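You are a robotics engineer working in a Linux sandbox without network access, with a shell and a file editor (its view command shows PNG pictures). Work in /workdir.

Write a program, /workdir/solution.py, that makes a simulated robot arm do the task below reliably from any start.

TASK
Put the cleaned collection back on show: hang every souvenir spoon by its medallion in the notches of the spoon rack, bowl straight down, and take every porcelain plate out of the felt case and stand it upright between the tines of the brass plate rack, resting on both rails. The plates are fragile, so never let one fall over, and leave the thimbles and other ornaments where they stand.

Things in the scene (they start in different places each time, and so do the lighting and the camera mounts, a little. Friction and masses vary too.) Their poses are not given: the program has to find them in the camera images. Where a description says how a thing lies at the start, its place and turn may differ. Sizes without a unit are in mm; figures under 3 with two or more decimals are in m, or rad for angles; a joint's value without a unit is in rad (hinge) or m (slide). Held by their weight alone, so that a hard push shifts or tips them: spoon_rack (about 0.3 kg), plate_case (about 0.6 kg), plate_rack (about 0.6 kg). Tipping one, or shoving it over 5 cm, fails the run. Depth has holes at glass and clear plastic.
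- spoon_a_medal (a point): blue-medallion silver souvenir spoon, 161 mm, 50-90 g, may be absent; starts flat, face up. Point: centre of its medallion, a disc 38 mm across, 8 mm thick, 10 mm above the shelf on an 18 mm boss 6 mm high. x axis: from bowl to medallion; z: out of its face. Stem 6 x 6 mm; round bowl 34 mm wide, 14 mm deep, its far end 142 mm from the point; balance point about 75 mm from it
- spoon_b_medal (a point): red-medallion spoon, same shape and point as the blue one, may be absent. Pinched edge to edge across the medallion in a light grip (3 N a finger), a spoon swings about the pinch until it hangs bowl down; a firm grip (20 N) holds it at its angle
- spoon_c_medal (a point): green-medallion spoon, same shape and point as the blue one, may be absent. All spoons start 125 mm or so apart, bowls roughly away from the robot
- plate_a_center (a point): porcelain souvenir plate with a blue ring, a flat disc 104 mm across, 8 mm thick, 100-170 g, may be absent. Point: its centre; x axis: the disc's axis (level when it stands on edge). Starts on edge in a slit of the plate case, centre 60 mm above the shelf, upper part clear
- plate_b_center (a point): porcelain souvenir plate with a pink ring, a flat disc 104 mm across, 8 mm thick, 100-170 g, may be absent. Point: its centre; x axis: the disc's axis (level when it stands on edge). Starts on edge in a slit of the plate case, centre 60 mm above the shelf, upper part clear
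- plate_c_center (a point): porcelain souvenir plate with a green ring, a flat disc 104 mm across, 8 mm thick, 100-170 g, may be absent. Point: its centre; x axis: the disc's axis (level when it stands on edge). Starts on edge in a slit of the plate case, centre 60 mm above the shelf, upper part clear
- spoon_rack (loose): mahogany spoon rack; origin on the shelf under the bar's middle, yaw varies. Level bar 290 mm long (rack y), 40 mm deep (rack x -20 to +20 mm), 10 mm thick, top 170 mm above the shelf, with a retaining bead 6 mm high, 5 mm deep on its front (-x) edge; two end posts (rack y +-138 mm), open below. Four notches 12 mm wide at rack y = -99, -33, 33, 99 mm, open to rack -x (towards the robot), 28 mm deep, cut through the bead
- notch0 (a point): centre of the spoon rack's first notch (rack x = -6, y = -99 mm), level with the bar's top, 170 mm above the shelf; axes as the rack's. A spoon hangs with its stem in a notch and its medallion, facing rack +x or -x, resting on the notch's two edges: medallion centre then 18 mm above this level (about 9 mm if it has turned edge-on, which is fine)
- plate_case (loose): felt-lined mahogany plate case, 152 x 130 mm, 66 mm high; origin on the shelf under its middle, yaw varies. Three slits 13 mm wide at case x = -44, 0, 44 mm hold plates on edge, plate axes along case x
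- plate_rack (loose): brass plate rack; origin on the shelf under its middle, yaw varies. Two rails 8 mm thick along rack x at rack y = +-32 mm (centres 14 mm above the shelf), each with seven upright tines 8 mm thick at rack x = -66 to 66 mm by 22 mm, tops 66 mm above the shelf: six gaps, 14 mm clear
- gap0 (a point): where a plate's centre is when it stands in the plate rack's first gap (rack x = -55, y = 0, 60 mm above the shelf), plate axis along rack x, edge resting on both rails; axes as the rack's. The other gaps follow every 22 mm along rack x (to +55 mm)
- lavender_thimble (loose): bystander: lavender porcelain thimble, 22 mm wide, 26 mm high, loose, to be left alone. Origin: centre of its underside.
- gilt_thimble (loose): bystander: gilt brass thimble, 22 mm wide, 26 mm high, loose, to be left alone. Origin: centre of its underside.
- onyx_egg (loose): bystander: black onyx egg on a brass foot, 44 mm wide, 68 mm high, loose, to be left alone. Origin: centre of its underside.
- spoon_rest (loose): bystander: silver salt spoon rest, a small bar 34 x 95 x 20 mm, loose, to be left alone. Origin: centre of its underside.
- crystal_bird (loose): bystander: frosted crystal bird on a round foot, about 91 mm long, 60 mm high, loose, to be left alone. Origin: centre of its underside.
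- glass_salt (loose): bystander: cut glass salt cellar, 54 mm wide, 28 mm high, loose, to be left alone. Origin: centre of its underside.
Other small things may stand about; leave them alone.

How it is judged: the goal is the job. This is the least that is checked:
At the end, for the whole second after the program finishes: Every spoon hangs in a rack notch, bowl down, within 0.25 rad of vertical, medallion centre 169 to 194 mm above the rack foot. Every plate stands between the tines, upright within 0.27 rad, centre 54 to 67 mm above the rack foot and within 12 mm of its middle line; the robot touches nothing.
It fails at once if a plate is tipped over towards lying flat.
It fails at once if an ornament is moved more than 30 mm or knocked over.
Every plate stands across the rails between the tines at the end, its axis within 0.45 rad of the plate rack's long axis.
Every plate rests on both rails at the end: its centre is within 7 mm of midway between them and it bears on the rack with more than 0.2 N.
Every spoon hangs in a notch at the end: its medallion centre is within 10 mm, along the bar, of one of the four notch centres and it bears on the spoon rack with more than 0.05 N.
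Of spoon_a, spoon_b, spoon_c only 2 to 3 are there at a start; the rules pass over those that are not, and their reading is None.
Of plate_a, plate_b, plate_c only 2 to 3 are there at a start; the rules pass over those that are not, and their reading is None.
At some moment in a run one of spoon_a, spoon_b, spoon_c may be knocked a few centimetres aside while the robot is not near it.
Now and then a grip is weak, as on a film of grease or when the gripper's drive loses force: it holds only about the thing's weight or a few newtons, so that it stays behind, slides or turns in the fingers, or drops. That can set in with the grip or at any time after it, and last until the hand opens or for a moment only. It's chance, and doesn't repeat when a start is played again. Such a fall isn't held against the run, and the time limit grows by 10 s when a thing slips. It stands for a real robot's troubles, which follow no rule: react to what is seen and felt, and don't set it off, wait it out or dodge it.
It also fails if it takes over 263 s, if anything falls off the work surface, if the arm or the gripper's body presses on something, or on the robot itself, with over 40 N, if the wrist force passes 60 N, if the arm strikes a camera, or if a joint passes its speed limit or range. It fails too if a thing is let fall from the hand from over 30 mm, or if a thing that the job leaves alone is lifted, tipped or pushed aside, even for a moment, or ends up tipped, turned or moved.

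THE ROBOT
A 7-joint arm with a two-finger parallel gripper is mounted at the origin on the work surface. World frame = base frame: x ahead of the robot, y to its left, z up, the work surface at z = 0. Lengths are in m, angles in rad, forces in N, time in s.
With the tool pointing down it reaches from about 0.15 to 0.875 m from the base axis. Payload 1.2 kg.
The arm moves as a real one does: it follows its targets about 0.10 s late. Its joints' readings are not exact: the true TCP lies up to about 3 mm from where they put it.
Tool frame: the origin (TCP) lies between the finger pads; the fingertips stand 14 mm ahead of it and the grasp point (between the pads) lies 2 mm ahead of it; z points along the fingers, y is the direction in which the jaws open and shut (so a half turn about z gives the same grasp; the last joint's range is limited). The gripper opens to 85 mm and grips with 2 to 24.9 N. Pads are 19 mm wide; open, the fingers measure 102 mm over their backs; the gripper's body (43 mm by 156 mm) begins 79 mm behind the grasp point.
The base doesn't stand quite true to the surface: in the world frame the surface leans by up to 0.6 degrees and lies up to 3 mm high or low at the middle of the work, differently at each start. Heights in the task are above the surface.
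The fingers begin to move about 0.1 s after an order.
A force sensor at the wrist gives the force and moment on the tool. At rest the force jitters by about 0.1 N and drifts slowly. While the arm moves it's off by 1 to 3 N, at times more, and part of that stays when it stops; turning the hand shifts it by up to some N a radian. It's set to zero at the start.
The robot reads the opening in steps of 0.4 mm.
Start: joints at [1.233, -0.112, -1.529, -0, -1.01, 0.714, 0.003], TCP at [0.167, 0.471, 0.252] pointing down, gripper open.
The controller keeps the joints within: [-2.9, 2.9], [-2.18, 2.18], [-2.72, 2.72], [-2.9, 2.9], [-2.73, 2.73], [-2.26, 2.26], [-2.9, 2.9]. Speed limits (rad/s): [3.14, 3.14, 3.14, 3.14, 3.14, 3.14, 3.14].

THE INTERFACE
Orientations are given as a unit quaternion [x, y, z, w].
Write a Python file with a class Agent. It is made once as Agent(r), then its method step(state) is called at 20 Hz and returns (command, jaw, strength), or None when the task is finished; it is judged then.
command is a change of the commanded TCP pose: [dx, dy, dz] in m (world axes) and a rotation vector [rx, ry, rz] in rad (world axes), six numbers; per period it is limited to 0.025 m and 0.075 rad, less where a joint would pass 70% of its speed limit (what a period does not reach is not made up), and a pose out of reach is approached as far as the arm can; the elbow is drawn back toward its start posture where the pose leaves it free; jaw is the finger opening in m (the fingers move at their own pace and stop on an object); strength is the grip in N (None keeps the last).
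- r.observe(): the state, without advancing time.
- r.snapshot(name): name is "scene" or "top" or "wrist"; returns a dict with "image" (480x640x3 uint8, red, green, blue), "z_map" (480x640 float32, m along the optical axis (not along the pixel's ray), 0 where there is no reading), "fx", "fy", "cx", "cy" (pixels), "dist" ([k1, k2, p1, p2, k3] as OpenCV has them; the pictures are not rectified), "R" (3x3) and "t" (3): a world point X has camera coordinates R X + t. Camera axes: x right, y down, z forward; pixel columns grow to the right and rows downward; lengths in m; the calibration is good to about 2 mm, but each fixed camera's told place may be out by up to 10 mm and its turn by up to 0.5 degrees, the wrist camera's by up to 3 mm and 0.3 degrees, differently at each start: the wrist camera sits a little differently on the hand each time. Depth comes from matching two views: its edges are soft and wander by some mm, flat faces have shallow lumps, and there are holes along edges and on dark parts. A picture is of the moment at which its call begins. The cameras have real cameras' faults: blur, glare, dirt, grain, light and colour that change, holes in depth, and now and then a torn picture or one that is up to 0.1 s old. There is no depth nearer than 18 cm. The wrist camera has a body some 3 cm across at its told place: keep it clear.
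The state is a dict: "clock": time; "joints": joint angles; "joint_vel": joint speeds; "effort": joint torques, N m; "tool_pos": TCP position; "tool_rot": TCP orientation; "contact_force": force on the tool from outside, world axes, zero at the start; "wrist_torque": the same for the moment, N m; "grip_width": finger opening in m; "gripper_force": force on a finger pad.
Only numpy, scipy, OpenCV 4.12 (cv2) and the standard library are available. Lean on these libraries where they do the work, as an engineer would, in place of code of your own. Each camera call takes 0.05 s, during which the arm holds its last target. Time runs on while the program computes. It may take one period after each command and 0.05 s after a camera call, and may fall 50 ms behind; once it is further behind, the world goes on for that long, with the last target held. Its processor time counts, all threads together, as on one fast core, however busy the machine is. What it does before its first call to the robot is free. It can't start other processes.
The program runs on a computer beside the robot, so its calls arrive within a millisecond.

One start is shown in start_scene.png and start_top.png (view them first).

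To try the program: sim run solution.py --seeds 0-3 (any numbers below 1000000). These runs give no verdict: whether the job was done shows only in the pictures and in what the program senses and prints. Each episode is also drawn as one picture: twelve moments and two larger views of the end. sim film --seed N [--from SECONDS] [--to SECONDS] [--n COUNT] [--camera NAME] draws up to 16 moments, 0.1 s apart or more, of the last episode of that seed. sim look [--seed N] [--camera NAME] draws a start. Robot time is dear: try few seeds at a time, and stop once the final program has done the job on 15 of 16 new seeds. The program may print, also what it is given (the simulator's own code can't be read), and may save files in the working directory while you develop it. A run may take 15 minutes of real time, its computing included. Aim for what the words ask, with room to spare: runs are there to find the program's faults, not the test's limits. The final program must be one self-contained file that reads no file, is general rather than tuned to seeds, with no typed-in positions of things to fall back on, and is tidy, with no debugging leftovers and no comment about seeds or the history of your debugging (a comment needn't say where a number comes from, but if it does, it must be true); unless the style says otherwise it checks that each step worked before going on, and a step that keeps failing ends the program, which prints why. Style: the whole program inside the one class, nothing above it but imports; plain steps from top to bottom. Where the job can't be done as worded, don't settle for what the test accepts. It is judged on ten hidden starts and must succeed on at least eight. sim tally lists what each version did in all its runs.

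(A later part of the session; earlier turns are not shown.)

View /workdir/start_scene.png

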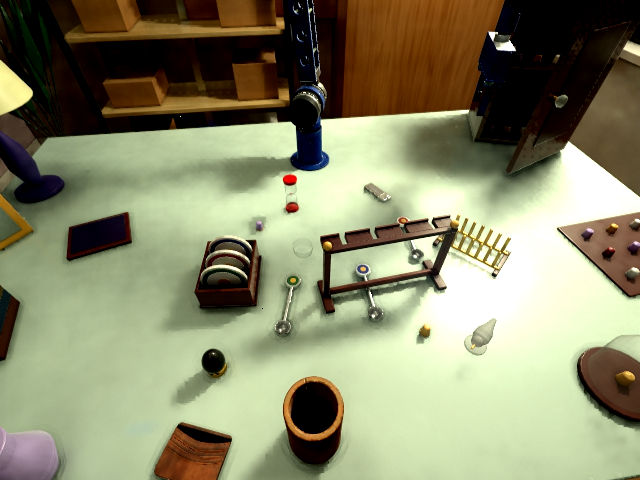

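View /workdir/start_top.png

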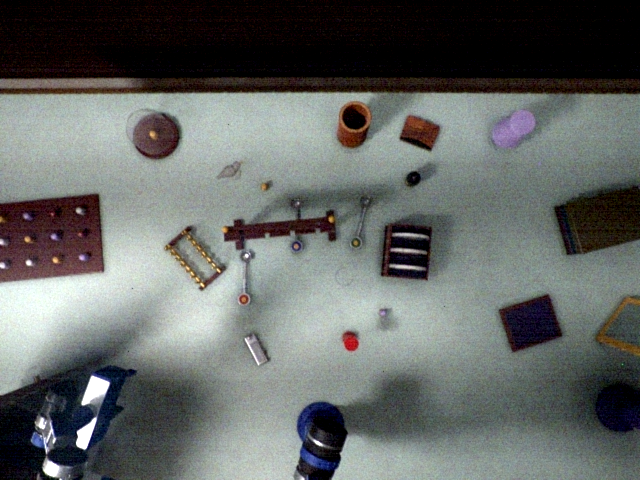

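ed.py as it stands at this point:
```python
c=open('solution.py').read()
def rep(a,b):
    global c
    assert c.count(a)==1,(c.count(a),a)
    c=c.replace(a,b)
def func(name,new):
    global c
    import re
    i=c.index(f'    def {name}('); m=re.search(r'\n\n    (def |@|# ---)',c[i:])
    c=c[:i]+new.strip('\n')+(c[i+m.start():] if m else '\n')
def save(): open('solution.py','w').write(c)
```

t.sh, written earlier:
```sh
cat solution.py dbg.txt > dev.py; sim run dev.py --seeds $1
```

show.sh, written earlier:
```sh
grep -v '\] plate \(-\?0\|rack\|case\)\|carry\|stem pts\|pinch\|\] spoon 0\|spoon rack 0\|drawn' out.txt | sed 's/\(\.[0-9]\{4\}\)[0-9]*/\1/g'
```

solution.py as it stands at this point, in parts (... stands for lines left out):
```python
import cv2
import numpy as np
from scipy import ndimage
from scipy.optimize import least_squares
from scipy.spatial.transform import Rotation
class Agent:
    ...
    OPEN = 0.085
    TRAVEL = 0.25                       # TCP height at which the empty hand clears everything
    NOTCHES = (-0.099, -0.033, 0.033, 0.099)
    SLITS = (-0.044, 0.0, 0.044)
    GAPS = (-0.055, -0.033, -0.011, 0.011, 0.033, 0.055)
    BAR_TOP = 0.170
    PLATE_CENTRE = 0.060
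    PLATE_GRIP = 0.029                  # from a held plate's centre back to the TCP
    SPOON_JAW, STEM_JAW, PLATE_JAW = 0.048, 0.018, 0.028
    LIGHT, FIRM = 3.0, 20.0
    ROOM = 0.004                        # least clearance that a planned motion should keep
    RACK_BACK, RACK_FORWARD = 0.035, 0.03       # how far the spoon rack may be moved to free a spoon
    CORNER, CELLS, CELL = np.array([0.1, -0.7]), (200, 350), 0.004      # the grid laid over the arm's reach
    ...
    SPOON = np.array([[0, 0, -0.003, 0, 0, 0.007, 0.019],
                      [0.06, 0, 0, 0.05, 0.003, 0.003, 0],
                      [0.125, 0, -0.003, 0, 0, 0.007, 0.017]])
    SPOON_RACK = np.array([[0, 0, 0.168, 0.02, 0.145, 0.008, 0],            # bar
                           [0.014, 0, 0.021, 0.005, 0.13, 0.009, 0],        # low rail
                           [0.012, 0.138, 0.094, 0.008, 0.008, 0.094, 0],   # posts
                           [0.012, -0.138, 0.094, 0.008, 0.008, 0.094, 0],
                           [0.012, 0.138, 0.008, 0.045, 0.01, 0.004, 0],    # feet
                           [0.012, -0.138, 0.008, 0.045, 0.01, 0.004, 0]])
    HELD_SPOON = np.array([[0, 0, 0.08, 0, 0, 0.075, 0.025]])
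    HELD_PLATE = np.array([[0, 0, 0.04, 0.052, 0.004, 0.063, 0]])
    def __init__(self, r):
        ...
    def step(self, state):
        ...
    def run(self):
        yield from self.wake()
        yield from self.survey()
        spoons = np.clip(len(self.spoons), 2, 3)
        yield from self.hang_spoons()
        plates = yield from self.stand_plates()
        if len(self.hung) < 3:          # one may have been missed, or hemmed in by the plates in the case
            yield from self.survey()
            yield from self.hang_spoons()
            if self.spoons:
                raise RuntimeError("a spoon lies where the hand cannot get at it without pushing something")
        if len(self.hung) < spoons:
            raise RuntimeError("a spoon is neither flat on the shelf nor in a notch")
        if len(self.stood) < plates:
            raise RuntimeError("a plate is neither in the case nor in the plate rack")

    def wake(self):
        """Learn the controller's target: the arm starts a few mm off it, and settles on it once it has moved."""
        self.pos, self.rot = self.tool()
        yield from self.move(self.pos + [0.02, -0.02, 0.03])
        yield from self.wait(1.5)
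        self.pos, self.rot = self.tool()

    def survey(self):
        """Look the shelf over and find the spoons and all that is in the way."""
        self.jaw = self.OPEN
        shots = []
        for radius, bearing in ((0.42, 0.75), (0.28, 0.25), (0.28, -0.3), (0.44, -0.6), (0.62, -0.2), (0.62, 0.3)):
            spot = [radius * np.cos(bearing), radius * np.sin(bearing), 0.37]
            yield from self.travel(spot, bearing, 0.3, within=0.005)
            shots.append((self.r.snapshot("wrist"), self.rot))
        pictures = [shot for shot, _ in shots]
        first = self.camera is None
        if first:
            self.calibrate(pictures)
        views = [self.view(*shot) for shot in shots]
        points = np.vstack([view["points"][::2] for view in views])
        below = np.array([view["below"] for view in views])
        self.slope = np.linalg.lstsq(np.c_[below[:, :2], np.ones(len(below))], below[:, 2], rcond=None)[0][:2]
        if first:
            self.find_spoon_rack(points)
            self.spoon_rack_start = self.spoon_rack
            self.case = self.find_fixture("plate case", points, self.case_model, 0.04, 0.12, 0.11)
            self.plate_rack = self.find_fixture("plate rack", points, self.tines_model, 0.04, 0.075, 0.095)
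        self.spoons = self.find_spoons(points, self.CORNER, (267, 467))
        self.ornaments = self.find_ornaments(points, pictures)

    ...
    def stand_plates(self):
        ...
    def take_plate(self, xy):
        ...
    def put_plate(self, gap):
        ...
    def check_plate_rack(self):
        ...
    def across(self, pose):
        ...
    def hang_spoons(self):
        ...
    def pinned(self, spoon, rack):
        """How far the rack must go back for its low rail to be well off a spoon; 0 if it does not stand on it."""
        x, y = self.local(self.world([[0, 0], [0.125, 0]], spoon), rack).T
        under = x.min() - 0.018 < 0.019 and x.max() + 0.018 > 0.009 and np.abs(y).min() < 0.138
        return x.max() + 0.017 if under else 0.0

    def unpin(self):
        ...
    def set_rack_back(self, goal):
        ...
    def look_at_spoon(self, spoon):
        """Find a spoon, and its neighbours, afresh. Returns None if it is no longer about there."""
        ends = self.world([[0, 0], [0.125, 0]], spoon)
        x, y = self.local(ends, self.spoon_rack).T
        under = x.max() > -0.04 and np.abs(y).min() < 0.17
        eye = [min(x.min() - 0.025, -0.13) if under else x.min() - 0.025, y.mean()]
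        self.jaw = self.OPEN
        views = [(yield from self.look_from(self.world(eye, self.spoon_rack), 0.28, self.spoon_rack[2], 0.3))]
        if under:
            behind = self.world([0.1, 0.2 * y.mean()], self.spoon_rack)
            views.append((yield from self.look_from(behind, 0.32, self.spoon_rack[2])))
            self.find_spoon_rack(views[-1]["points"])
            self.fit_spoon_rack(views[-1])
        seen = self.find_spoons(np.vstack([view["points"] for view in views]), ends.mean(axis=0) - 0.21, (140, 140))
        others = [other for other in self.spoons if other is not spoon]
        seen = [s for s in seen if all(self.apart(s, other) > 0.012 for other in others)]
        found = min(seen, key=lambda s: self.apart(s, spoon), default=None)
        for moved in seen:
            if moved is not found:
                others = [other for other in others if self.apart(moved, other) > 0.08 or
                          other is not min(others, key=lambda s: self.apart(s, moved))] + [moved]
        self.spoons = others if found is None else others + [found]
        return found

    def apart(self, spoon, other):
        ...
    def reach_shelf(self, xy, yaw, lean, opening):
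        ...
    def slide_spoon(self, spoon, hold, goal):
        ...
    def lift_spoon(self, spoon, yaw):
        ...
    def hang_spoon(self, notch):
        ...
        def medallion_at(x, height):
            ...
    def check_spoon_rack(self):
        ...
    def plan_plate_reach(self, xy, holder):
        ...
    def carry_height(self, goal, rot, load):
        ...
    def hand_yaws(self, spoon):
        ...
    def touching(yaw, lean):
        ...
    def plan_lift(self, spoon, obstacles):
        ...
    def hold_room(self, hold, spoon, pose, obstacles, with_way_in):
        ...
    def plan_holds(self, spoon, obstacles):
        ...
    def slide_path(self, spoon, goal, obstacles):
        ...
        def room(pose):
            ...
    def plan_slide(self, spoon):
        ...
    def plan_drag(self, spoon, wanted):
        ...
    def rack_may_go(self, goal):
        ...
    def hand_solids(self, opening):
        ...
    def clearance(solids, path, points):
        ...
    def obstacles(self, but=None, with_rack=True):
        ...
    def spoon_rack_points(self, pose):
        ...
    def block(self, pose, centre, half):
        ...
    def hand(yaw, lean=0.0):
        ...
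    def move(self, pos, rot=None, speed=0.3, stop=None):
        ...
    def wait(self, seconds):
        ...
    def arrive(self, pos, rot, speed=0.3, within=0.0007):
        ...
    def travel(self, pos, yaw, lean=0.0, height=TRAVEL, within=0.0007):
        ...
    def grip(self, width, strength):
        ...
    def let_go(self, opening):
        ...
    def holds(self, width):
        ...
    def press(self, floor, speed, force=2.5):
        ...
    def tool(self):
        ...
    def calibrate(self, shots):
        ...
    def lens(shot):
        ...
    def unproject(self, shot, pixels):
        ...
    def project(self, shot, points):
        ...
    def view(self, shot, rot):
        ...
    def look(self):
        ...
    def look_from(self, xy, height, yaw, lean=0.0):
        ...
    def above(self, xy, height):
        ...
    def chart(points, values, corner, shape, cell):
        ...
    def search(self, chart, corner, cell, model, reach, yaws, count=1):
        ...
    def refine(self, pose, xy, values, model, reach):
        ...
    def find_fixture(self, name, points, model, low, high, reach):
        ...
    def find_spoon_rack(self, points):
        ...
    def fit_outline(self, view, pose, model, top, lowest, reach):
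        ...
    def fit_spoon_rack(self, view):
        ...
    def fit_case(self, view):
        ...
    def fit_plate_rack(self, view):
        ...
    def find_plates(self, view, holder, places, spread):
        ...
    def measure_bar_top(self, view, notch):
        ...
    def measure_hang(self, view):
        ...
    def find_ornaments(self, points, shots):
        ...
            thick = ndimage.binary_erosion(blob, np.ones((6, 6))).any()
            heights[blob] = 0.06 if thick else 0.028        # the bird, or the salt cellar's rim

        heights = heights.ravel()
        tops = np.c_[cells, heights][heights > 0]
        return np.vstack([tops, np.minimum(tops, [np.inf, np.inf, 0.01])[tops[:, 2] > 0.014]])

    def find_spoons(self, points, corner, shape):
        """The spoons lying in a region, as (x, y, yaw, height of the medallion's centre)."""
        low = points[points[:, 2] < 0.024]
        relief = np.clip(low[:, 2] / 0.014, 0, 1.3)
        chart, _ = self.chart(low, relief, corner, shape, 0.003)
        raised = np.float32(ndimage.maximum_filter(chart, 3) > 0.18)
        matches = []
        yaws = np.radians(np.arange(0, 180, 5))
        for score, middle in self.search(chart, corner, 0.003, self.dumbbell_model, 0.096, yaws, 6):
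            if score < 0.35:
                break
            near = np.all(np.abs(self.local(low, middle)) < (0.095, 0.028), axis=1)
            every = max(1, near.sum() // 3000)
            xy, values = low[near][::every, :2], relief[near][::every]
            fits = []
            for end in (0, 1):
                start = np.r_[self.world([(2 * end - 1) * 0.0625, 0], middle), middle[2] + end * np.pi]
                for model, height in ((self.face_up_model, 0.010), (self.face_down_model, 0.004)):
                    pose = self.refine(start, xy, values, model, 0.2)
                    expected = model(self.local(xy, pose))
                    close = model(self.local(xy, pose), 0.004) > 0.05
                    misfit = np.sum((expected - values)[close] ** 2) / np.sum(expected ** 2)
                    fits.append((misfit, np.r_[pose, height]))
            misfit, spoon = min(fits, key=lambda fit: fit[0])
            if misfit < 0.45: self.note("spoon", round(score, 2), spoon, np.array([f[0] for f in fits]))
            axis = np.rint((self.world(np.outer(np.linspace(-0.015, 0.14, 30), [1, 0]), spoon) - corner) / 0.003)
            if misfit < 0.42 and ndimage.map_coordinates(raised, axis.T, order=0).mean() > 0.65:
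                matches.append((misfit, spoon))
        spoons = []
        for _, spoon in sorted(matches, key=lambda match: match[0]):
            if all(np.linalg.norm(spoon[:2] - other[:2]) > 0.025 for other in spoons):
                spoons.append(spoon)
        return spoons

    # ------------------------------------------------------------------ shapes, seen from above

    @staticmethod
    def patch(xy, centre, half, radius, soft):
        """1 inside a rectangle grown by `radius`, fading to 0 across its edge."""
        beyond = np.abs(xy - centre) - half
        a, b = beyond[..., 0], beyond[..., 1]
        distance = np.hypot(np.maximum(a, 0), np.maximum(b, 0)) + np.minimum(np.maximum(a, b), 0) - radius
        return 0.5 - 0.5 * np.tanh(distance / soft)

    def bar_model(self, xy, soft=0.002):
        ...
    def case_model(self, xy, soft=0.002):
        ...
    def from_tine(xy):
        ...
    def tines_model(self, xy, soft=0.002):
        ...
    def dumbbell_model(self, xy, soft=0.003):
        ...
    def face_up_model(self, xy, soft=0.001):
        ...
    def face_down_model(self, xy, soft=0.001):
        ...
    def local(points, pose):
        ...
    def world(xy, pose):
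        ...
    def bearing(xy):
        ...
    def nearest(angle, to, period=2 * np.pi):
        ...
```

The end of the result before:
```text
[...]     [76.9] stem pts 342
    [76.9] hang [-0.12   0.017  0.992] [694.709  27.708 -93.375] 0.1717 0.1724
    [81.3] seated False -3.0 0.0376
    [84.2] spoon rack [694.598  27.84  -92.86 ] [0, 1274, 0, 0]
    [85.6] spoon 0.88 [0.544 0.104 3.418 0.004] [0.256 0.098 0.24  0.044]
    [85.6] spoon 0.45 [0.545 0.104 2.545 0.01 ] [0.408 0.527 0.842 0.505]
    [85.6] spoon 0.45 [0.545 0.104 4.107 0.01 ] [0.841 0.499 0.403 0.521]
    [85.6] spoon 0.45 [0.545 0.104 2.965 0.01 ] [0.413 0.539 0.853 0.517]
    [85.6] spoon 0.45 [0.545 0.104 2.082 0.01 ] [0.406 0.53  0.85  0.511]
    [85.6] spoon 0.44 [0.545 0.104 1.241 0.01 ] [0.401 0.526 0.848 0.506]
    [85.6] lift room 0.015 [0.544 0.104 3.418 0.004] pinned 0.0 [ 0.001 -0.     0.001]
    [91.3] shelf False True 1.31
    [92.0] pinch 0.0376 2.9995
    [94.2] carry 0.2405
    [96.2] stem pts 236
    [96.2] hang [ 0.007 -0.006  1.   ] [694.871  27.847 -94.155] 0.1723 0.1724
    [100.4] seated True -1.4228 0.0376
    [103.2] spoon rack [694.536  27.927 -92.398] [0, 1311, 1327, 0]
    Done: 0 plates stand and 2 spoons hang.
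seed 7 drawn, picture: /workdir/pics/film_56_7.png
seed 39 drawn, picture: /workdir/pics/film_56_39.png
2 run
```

```bash
cd /workdir; python3 - <<'E'
from ed import *
import ed,re
ed.c=re.sub(r'    def wake\(self\):.*?\n\n','',ed.c,flags=re.S,count=1)
rep("        yield from self.wake()\n","        self.pos, self.rot = self.tool()\n")
func('find_spoons','''
    def find_spoons(self, points, corner, shape):
        """The spoons lying in a region, face up or down, as (x, y, yaw, height of the medallion's centre)."""
        low = points[points[:, 2] < 0.024]
        relief = np.clip(low[:, 2] / 0.014, 0, 1.3)
        chart, _ = self.chart(low, relief, corner, shape, 0.003)
        raised = np.float32(ndimage.maximum_filter(chart, 3) > 0.18)
        axis = np.outer(np.linspace(-0.078, 0.078, 30), [1, 0])
        matches = []
        yaws = np.radians(np.arange(0, 180, 5))
        for score, middle in self.search(chart, corner, 0.003, self.dumbbell_model, 0.096, yaws, 16):
            along = ndimage.map_coordinates(raised, ((self.world(axis, middle) - corner) / 0.003).T, order=0)
            if score < 0.35 or along.mean() < 0.65 or np.hypot(*middle[:2]) > 0.85:
                continue
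            near = np.all(np.abs(self.local(low, middle)) < (0.095, 0.028), axis=1)
            every = max(1, near.sum() // 3000)
            misfit, spoon = self.fit_spoon(middle, low[near][::every, :2], relief[near][::every])
            self.note("spoon", round(score, 2), spoon, misfit, along.mean())
            if misfit < 0.42:
                matches.append((misfit, spoon))
        spoons, taken = [], np.empty((0, 2))
        for _, spoon in sorted(matches, key=lambda match: match[0]):
            if np.all(np.linalg.norm(taken[:, None] - self.ends(spoon), axis=2) > 0.022):
                spoons.append(spoon)
                taken = np.vstack([taken, self.ends(spoon)])
        return spoons

    def fit_spoon(self, middle, xy, relief):
        """Fit a spoon either way round and either way up. Returns the best (misfit, spoon)."""
        fits = []
        for end in (0, 1):
            start = np.r_[self.world([(2 * end - 1) * 0.0625, 0], middle), middle[2] + end * np.pi]
            for model, height, weight in ((self.face_up_model, 0.010, 1.0), (self.face_down_model, 0.004, 1.5)):
                pose = self.refine(start, xy, relief, model, 0.2)
                expected = model(self.local(xy, pose))
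                close = model(self.local(xy, pose), 0.004) > 0.05
                misfit = np.sum((expected - relief)[close] ** 2) / np.sum(expected ** 2)
                fits.append((weight * misfit, np.r_[pose, height]))
        return min(fits, key=lambda fit: fit[0])
''')
func('apart','''
    def ends(self, spoon):
        """Where a spoon's medallion and bowl are."""
        return self.world([[0, 0], [0.125, 0]], spoon)

    def apart(self, spoon, other):
        return np.linalg.norm(self.ends(spoon) - self.ends(other), axis=1).mean()
''')
rep("self.local(self.world([[0, 0], [0.125, 0]], spoon), rack)","self.local(self.ends(spoon), rack)")
rep("ends = self.world([[0, 0], [0.125, 0]], spoon)","ends = self.ends(spoon)")
save()
E
rm d/run_*; time sh t.sh 100-107 > out.txt; sh show.sh | grep -v 'shelf False True\|\] hang\|grasp False'; grep 'SPOON\|PLATE\|RESYNC' out.txt | wc -l;  grep '\] spoon 0' out.txt | awk '{print $(NF-1)}' | sort -n | tail -40 | tr '\n' ' '
```

```text
seed 100: ran (180.35 s, 3.65 s of it while the program computed)
  peaks (forces smoothed over 0.04 s; joint_speed as a share of its limit): {'wrist_N': 5.4, 'joint_speed': 0.39}
  printed:
    key 35278
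    [5.7] RESYNC [2.303 2.102 4.567] 0.0114
    [16.1] lift room 0.015 [ 0.511 -0.111  0.33   0.01 ] pinned 0.0 [0. 0. 0.]
    [28.8] RESYNC [ 0.074 -0.015  0.203] 0.0004
    [34.2] seated True -0.3106 0.0376
    [37.4] spoon rack [681.532 -43.302 -94.906] [0, 1246, 0, 0]
    [38.7] lift room 0.015 [0.502 0.023 0.442 0.01 ] pinned 0.0 [ 0.001 -0.     0.002]
    [53.1] RESYNC [-0.062  0.44  -0.075] 0.0006
    [59.2] seated True -0.1493 0.0376
    [62.2] spoon rack [681.413 -43.116 -94.909] [0, 1237, 1213, 0]
    [63.9] lift room 0.0003 [0.509 0.192 0.25  0.01 ] pinned 0.0 [0.001 0.    0.002]
    [63.9] slide ((0.07, 0.2500, 0), array([0.509, 0.167, 0.25 , 0.01 ]))
    [74.8] lift room 0.015 [0.51  0.165 0.249 0.01 ] pinned 0.0 [0.001 0.    0.002]
    [81.5] SPOON STAYED [0.51  0.165 0.034] 0.0289
    [84.7] lift room 0.015 [0.51  0.163 0.265 0.01 ] pinned 0.0 [0.001 0.    0.002]
    [102.3] seated True -0.5395 0.0376
    [105.7] spoon rack [681.559 -43.608 -95.238] [1218, 1234, 1264, 0]
    [125.4] plate down True 0 0.4346 [-1.06  -0.456  2.904]
    [145.9] RESYNC [-0.296 -0.642 -0.663] 0.001
    [149.1] RESYNC [0.387 0.304 0.736] 0.0015
    [152.8] plate down True 0 -0.0722 [-0.961 -0.248  2.431]
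    [174.7] plate down True 0 -0.721 [-0.716  0.105  2.657]
    Done: 3 plates stand and 3 spoons hang.
seed 101: ran (131.94 s, 3.09 s of it while the program computed)
  peaks (forces smoothed over 0.04 s; joint_speed as a share of its limit): {'wrist_N': 2.97, 'joint_speed': 0.44}
  printed:
    key 66887
    [13.4] lift room 0.015 [0.448 0.01  6.203 0.01 ] pinned 0.0 [0. 0. 0.]
    [18.8] RESYNC [0.227 1.61  2.378] 0.0085
    [31.0] seated True -0.0915 0.0376
    [34.1] spoon rack [655.83  -55.805  51.533] [0, 1190, 0, 0]
    [35.4] lift room 0.015 [ 0.418 -0.14   0.22   0.01 ] pinned 0.0 [0.001 0.    0.008]
    [49.9] seated True -0.0496 0.0376
    [52.8] spoon rack [655.694 -55.56   52.191] [0, 1201, 1257, 0]
    [72.3] plate down True 0 -0.1194 [ 0.557 -0.848  3.327]
    [93.4] plate down True 0 -0.276 [ 0.741 -0.718  2.671]
    [114.6] plate down True 0 -0.4931 [ 0.889 -0.988  3.504]
    Done: 3 plates stand and 2 spoons hang.
seed 102: ran (142.16 s, 3.51 s of it while the program computed)
  peaks (forces smoothed over 0.04 s; joint_speed as a share of its limit): {'wrist_N': 5.5, 'joint_speed': 0.4}
  printed:
    key 67132
    [12.8] lift room 0.015 [0.442 0.017 5.948 0.01 ] pinned 0.0 [0. 0. 0.]
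    [18.3] RESYNC [1.87  0.763 2.331] 0.0075
    [30.8] seated True -0.5814 0.0376
    [33.8] spoon rack [ 649.438   54.254 -132.508] [0, 1215, 0, 0]
    [35.0] lift room 0.015 [0.497 0.18  5.935 0.01 ] pinned 0.0 [0. 0. 0.]
    [50.4] seated True -0.9231 0.0376
    [53.3] spoon rack [ 649.415   54.364 -132.754] [0, 1207, 1227, 0]
    [54.9] lift room 0.015 [ 0.526 -0.115  5.787  0.01 ] pinned 0.0 [ 0.  0. -0.]
    [68.7] seated True -0.8032 0.0376
    [71.7] spoon rack [ 649.423   54.128 -132.414] [1184, 1193, 1231, 0]
    [91.8] plate down True 0 -0.1358 [-0.224 -0.778  2.614]
    [114.1] plate down True 0 -0.3751 [-0.81  -0.208  1.66 ]
    [136.1] plate down True 0 -0.5934 [-0.308 -0.122  2.725]
    Done: 3 plates stand and 3 spoons hang.
seed 103: ran (146.41 s, 3.36 s of it while the program computed)
  peaks (forces smoothed over 0.04 s; joint_speed as a share of its limit): {'wrist_N': 5.29, 'joint_speed': 0.45}
  printed:
    key 95547
    [6.0] RESYNC [-0.471  3.079  4.509] 0.0113
    [16.5] lift room 0.015 [0.415 0.043 5.708 0.01 ] pinned 0.0 [0. 0. 0.]
    [33.8] seated True 0.3382 0.0376
    [36.8] spoon rack [694.809 -44.691 106.973] [0, 1262, 0, 0]
    [38.2] lift room 0.015 [ 0.534 -0.092  6.02   0.01 ] pinned 0.0 [ 0.001  0.    -0.   ]
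    [53.4] seated True -0.0758 0.0376
    [56.4] spoon rack [694.747 -44.512 108.121] [0, 1249, 1208, 0]
    [58.3] lift room 0.0147 [ 0.429 -0.22   5.948  0.01 ] pinned 0.0 [0.001 0.    0.001]
    [74.0] seated True -0.0164 0.0376
    [77.1] spoon rack [694.736 -44.799 107.479] [1235, 1195, 1232, 0]
    [96.5] plate down True 0 -0.0391 [-0.352 -0.54   1.556]
    [118.5] plate down True 0 -0.2743 [-0.855 -0.878  3.091]
    [140.5] plate down True 0 -0.4257 [-1.121 -0.541  1.953]
    Done: 3 plates stand and 3 spoons hang.
seed 104: ran (129.89 s, 3.64 s of it while the program computed)
  peaks (forces smoothed over 0.04 s; joint_speed as a share of its limit): {'wrist_N': 5.81, 'joint_speed': 0.49}
  printed:
    key 75468
    [5.8] RESYNC [3.317 1.702 4.395] 0.0113
    [16.4] lift room 0.015 [ 0.492 -0.165  6.153  0.01 ] pinned 0.0 [0. 0. 0.]
    [31.8] seated True -0.3038 0.0376
    [34.7] spoon rack [ 610.211   38.893 -110.075] [0, 1262, 0, 0]
    [36.1] lift room 0.015 [0.46  0.068 6.198 0.01 ] pinned 0.0 [-0.    -0.     0.004]
    [50.2] seated True -0.2194 0.0376
    [53.1] spoon rack [ 610.319   39.111 -111.482] [0, 1237, 1276, 0]
    [71.6] plate down True 0 0.5379 [-0.895 -0.322  2.329]
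    [92.0] plate down True 0 0.0033 [-0.942 -0.747  2.921]
    [112.4] plate down True 0 -0.3624 [-0.843 -0.154  1.593]
    Done: 3 plates stand and 2 spoons hang.
seed 105: ran (139.58 s, 3.88 s of it while the program computed)
  peaks (forces smoothed over 0.04 s; joint_speed as a share of its limit): {'wrist_N': 5.45, 'joint_speed': 0.43}
  printed:
    key 83805
    [5.7] RESYNC [3.407 1.724 4.529] 0.0118
    [16.2] lift room 0.015 [ 0.356 -0.249  6.228  0.01 ] pinned 0.0 [0. 0. 0.]
    [32.2] seated True -0.5895 0.0376
    [35.1] spoon rack [616.533  88.848   6.935] [0, 1010, 0, 0]
    [38.3] lift room 0.015 [0.458 0.06  0.016 0.01 ] pinned 0.0 [ 0.002 -0.001 -0.   ]
    [54.5] seated True -0.3904 0.0376
    [57.4] spoon rack [616.632  88.881   5.376] [0, 1209, 1290, 0]
    [76.8] plate down True 0 0.6364 [ 0.266 -1.974  2.437]
    [99.1] plate down True 0 0.1677 [-0.137 -1.763  2.195]
    [122.3] plate down True 0 -0.291 [ 0.249 -1.685  2.409]
    Done: 3 plates stand and 2 spoons hang.
seed 106: ran (141.16 s, 2.86 s of it while the program computed)
  peaks (forces smoothed over 0.04 s; joint_speed as a share of its limit): {'wrist_N': 5.29, 'joint_speed': 0.47}
  printed:
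    key 76344
    [6.0] RESYNC [-0.505  3.037  4.525] 0.0112
    [15.7] lift room 0.015 [0.419 0.199 6.004 0.01 ] pinned 0.0 [0. 0. 0.]
    [30.6] seated True -0.1035 0.0376
    [33.5] spoon rack [661.309  -6.832 132.528] [0, 1289, 0, 0]
    [35.0] lift room 0.015 [0.426 0.025 0.297 0.01 ] pinned 0.0 [ 0.    -0.    -0.001]
    [49.6] seated True 0.0607 0.0376
    [52.7] spoon rack [661.37   -6.672 132.049] [0, 1257, 1282, 0]
    [54.3] lift room 0.0138 [ 0.526 -0.018  5.988  0.01 ] pinned 0.0 [ 0.     0.    -0.001]
    [68.8] seated True -0.4585 0.0376
    [71.8] spoon rack [661.423  -7.122 130.205] [1215, 1261, 1283, 0]
    [92.3] plate down True 0 -0.7033 [ 0.438 -0.652  3.315]
    [114.4] plate down True 0 -0.5533 [ 0.25  -0.582  3.49 ]
    [135.4] plate down True 0 12.0627 [-1.169 -0.488  6.819]
    Done: 3 plates stand and 3 spoons hang.
seed 107: ran (134.42 s, 3.62 s of it while the program computed)
  peaks (forces smoothed over 0.04 s; joint_speed as a share of its limit): {'wrist_N': 5.64, 'joint_speed': 0.46}
  printed:
    key 82132
    [13.9] lift room 0.015 [0.457 0.042 0.643 0.01 ] pinned 0.0 [0. 0. 0.]
    [19.5] RESYNC [3.01  0.606 2.403] 0.0086
    [31.2] seated True -0.0981 0.0376
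    [34.6] spoon rack [648.762  34.038  86.428] [0, 1262, 0, 0]
    [36.1] lift room 0.015 [ 0.44  -0.126  6.1    0.01 ] pinned 0.0 [0.    0.    0.002]
    [53.2] seated True -0.198 0.0376
    [56.1] spoon rack [648.846  34.163  85.638] [0, 1274, 1239, 0]
    [74.7] plate down True 0 4.4862 [-1.048 -0.159  3.158]
    [95.5] plate down True 0 -0.6102 [-0.555  0.415  2.394]
    [116.5] plate down True 0 -1.0078 [-0.945  0.106  2.385]
    Done: 3 plates stand and 2 spoons hang.
8 run
13
0.2674 0.3294 0.4799 0.5208 0.5286 0.5441 0.5704 0.5804 0.6039 0.6062 0.6078 0.6115 0.6149 0.6218 0.6305 0.6346 0.642 0.6577 0.6665 0.6739 0.6793 0.6836 0.7019 0.7254 0.762 0.7625 0.7677 0.78 0.7851 0.7871 0.7919 0.7999 0.8606 0.8944 0.9449 0.9474 0.9543 0.9589 0.9624 1.0449 

real	7m1.037s
user	0m0.040s
sys	0m0.014s
```

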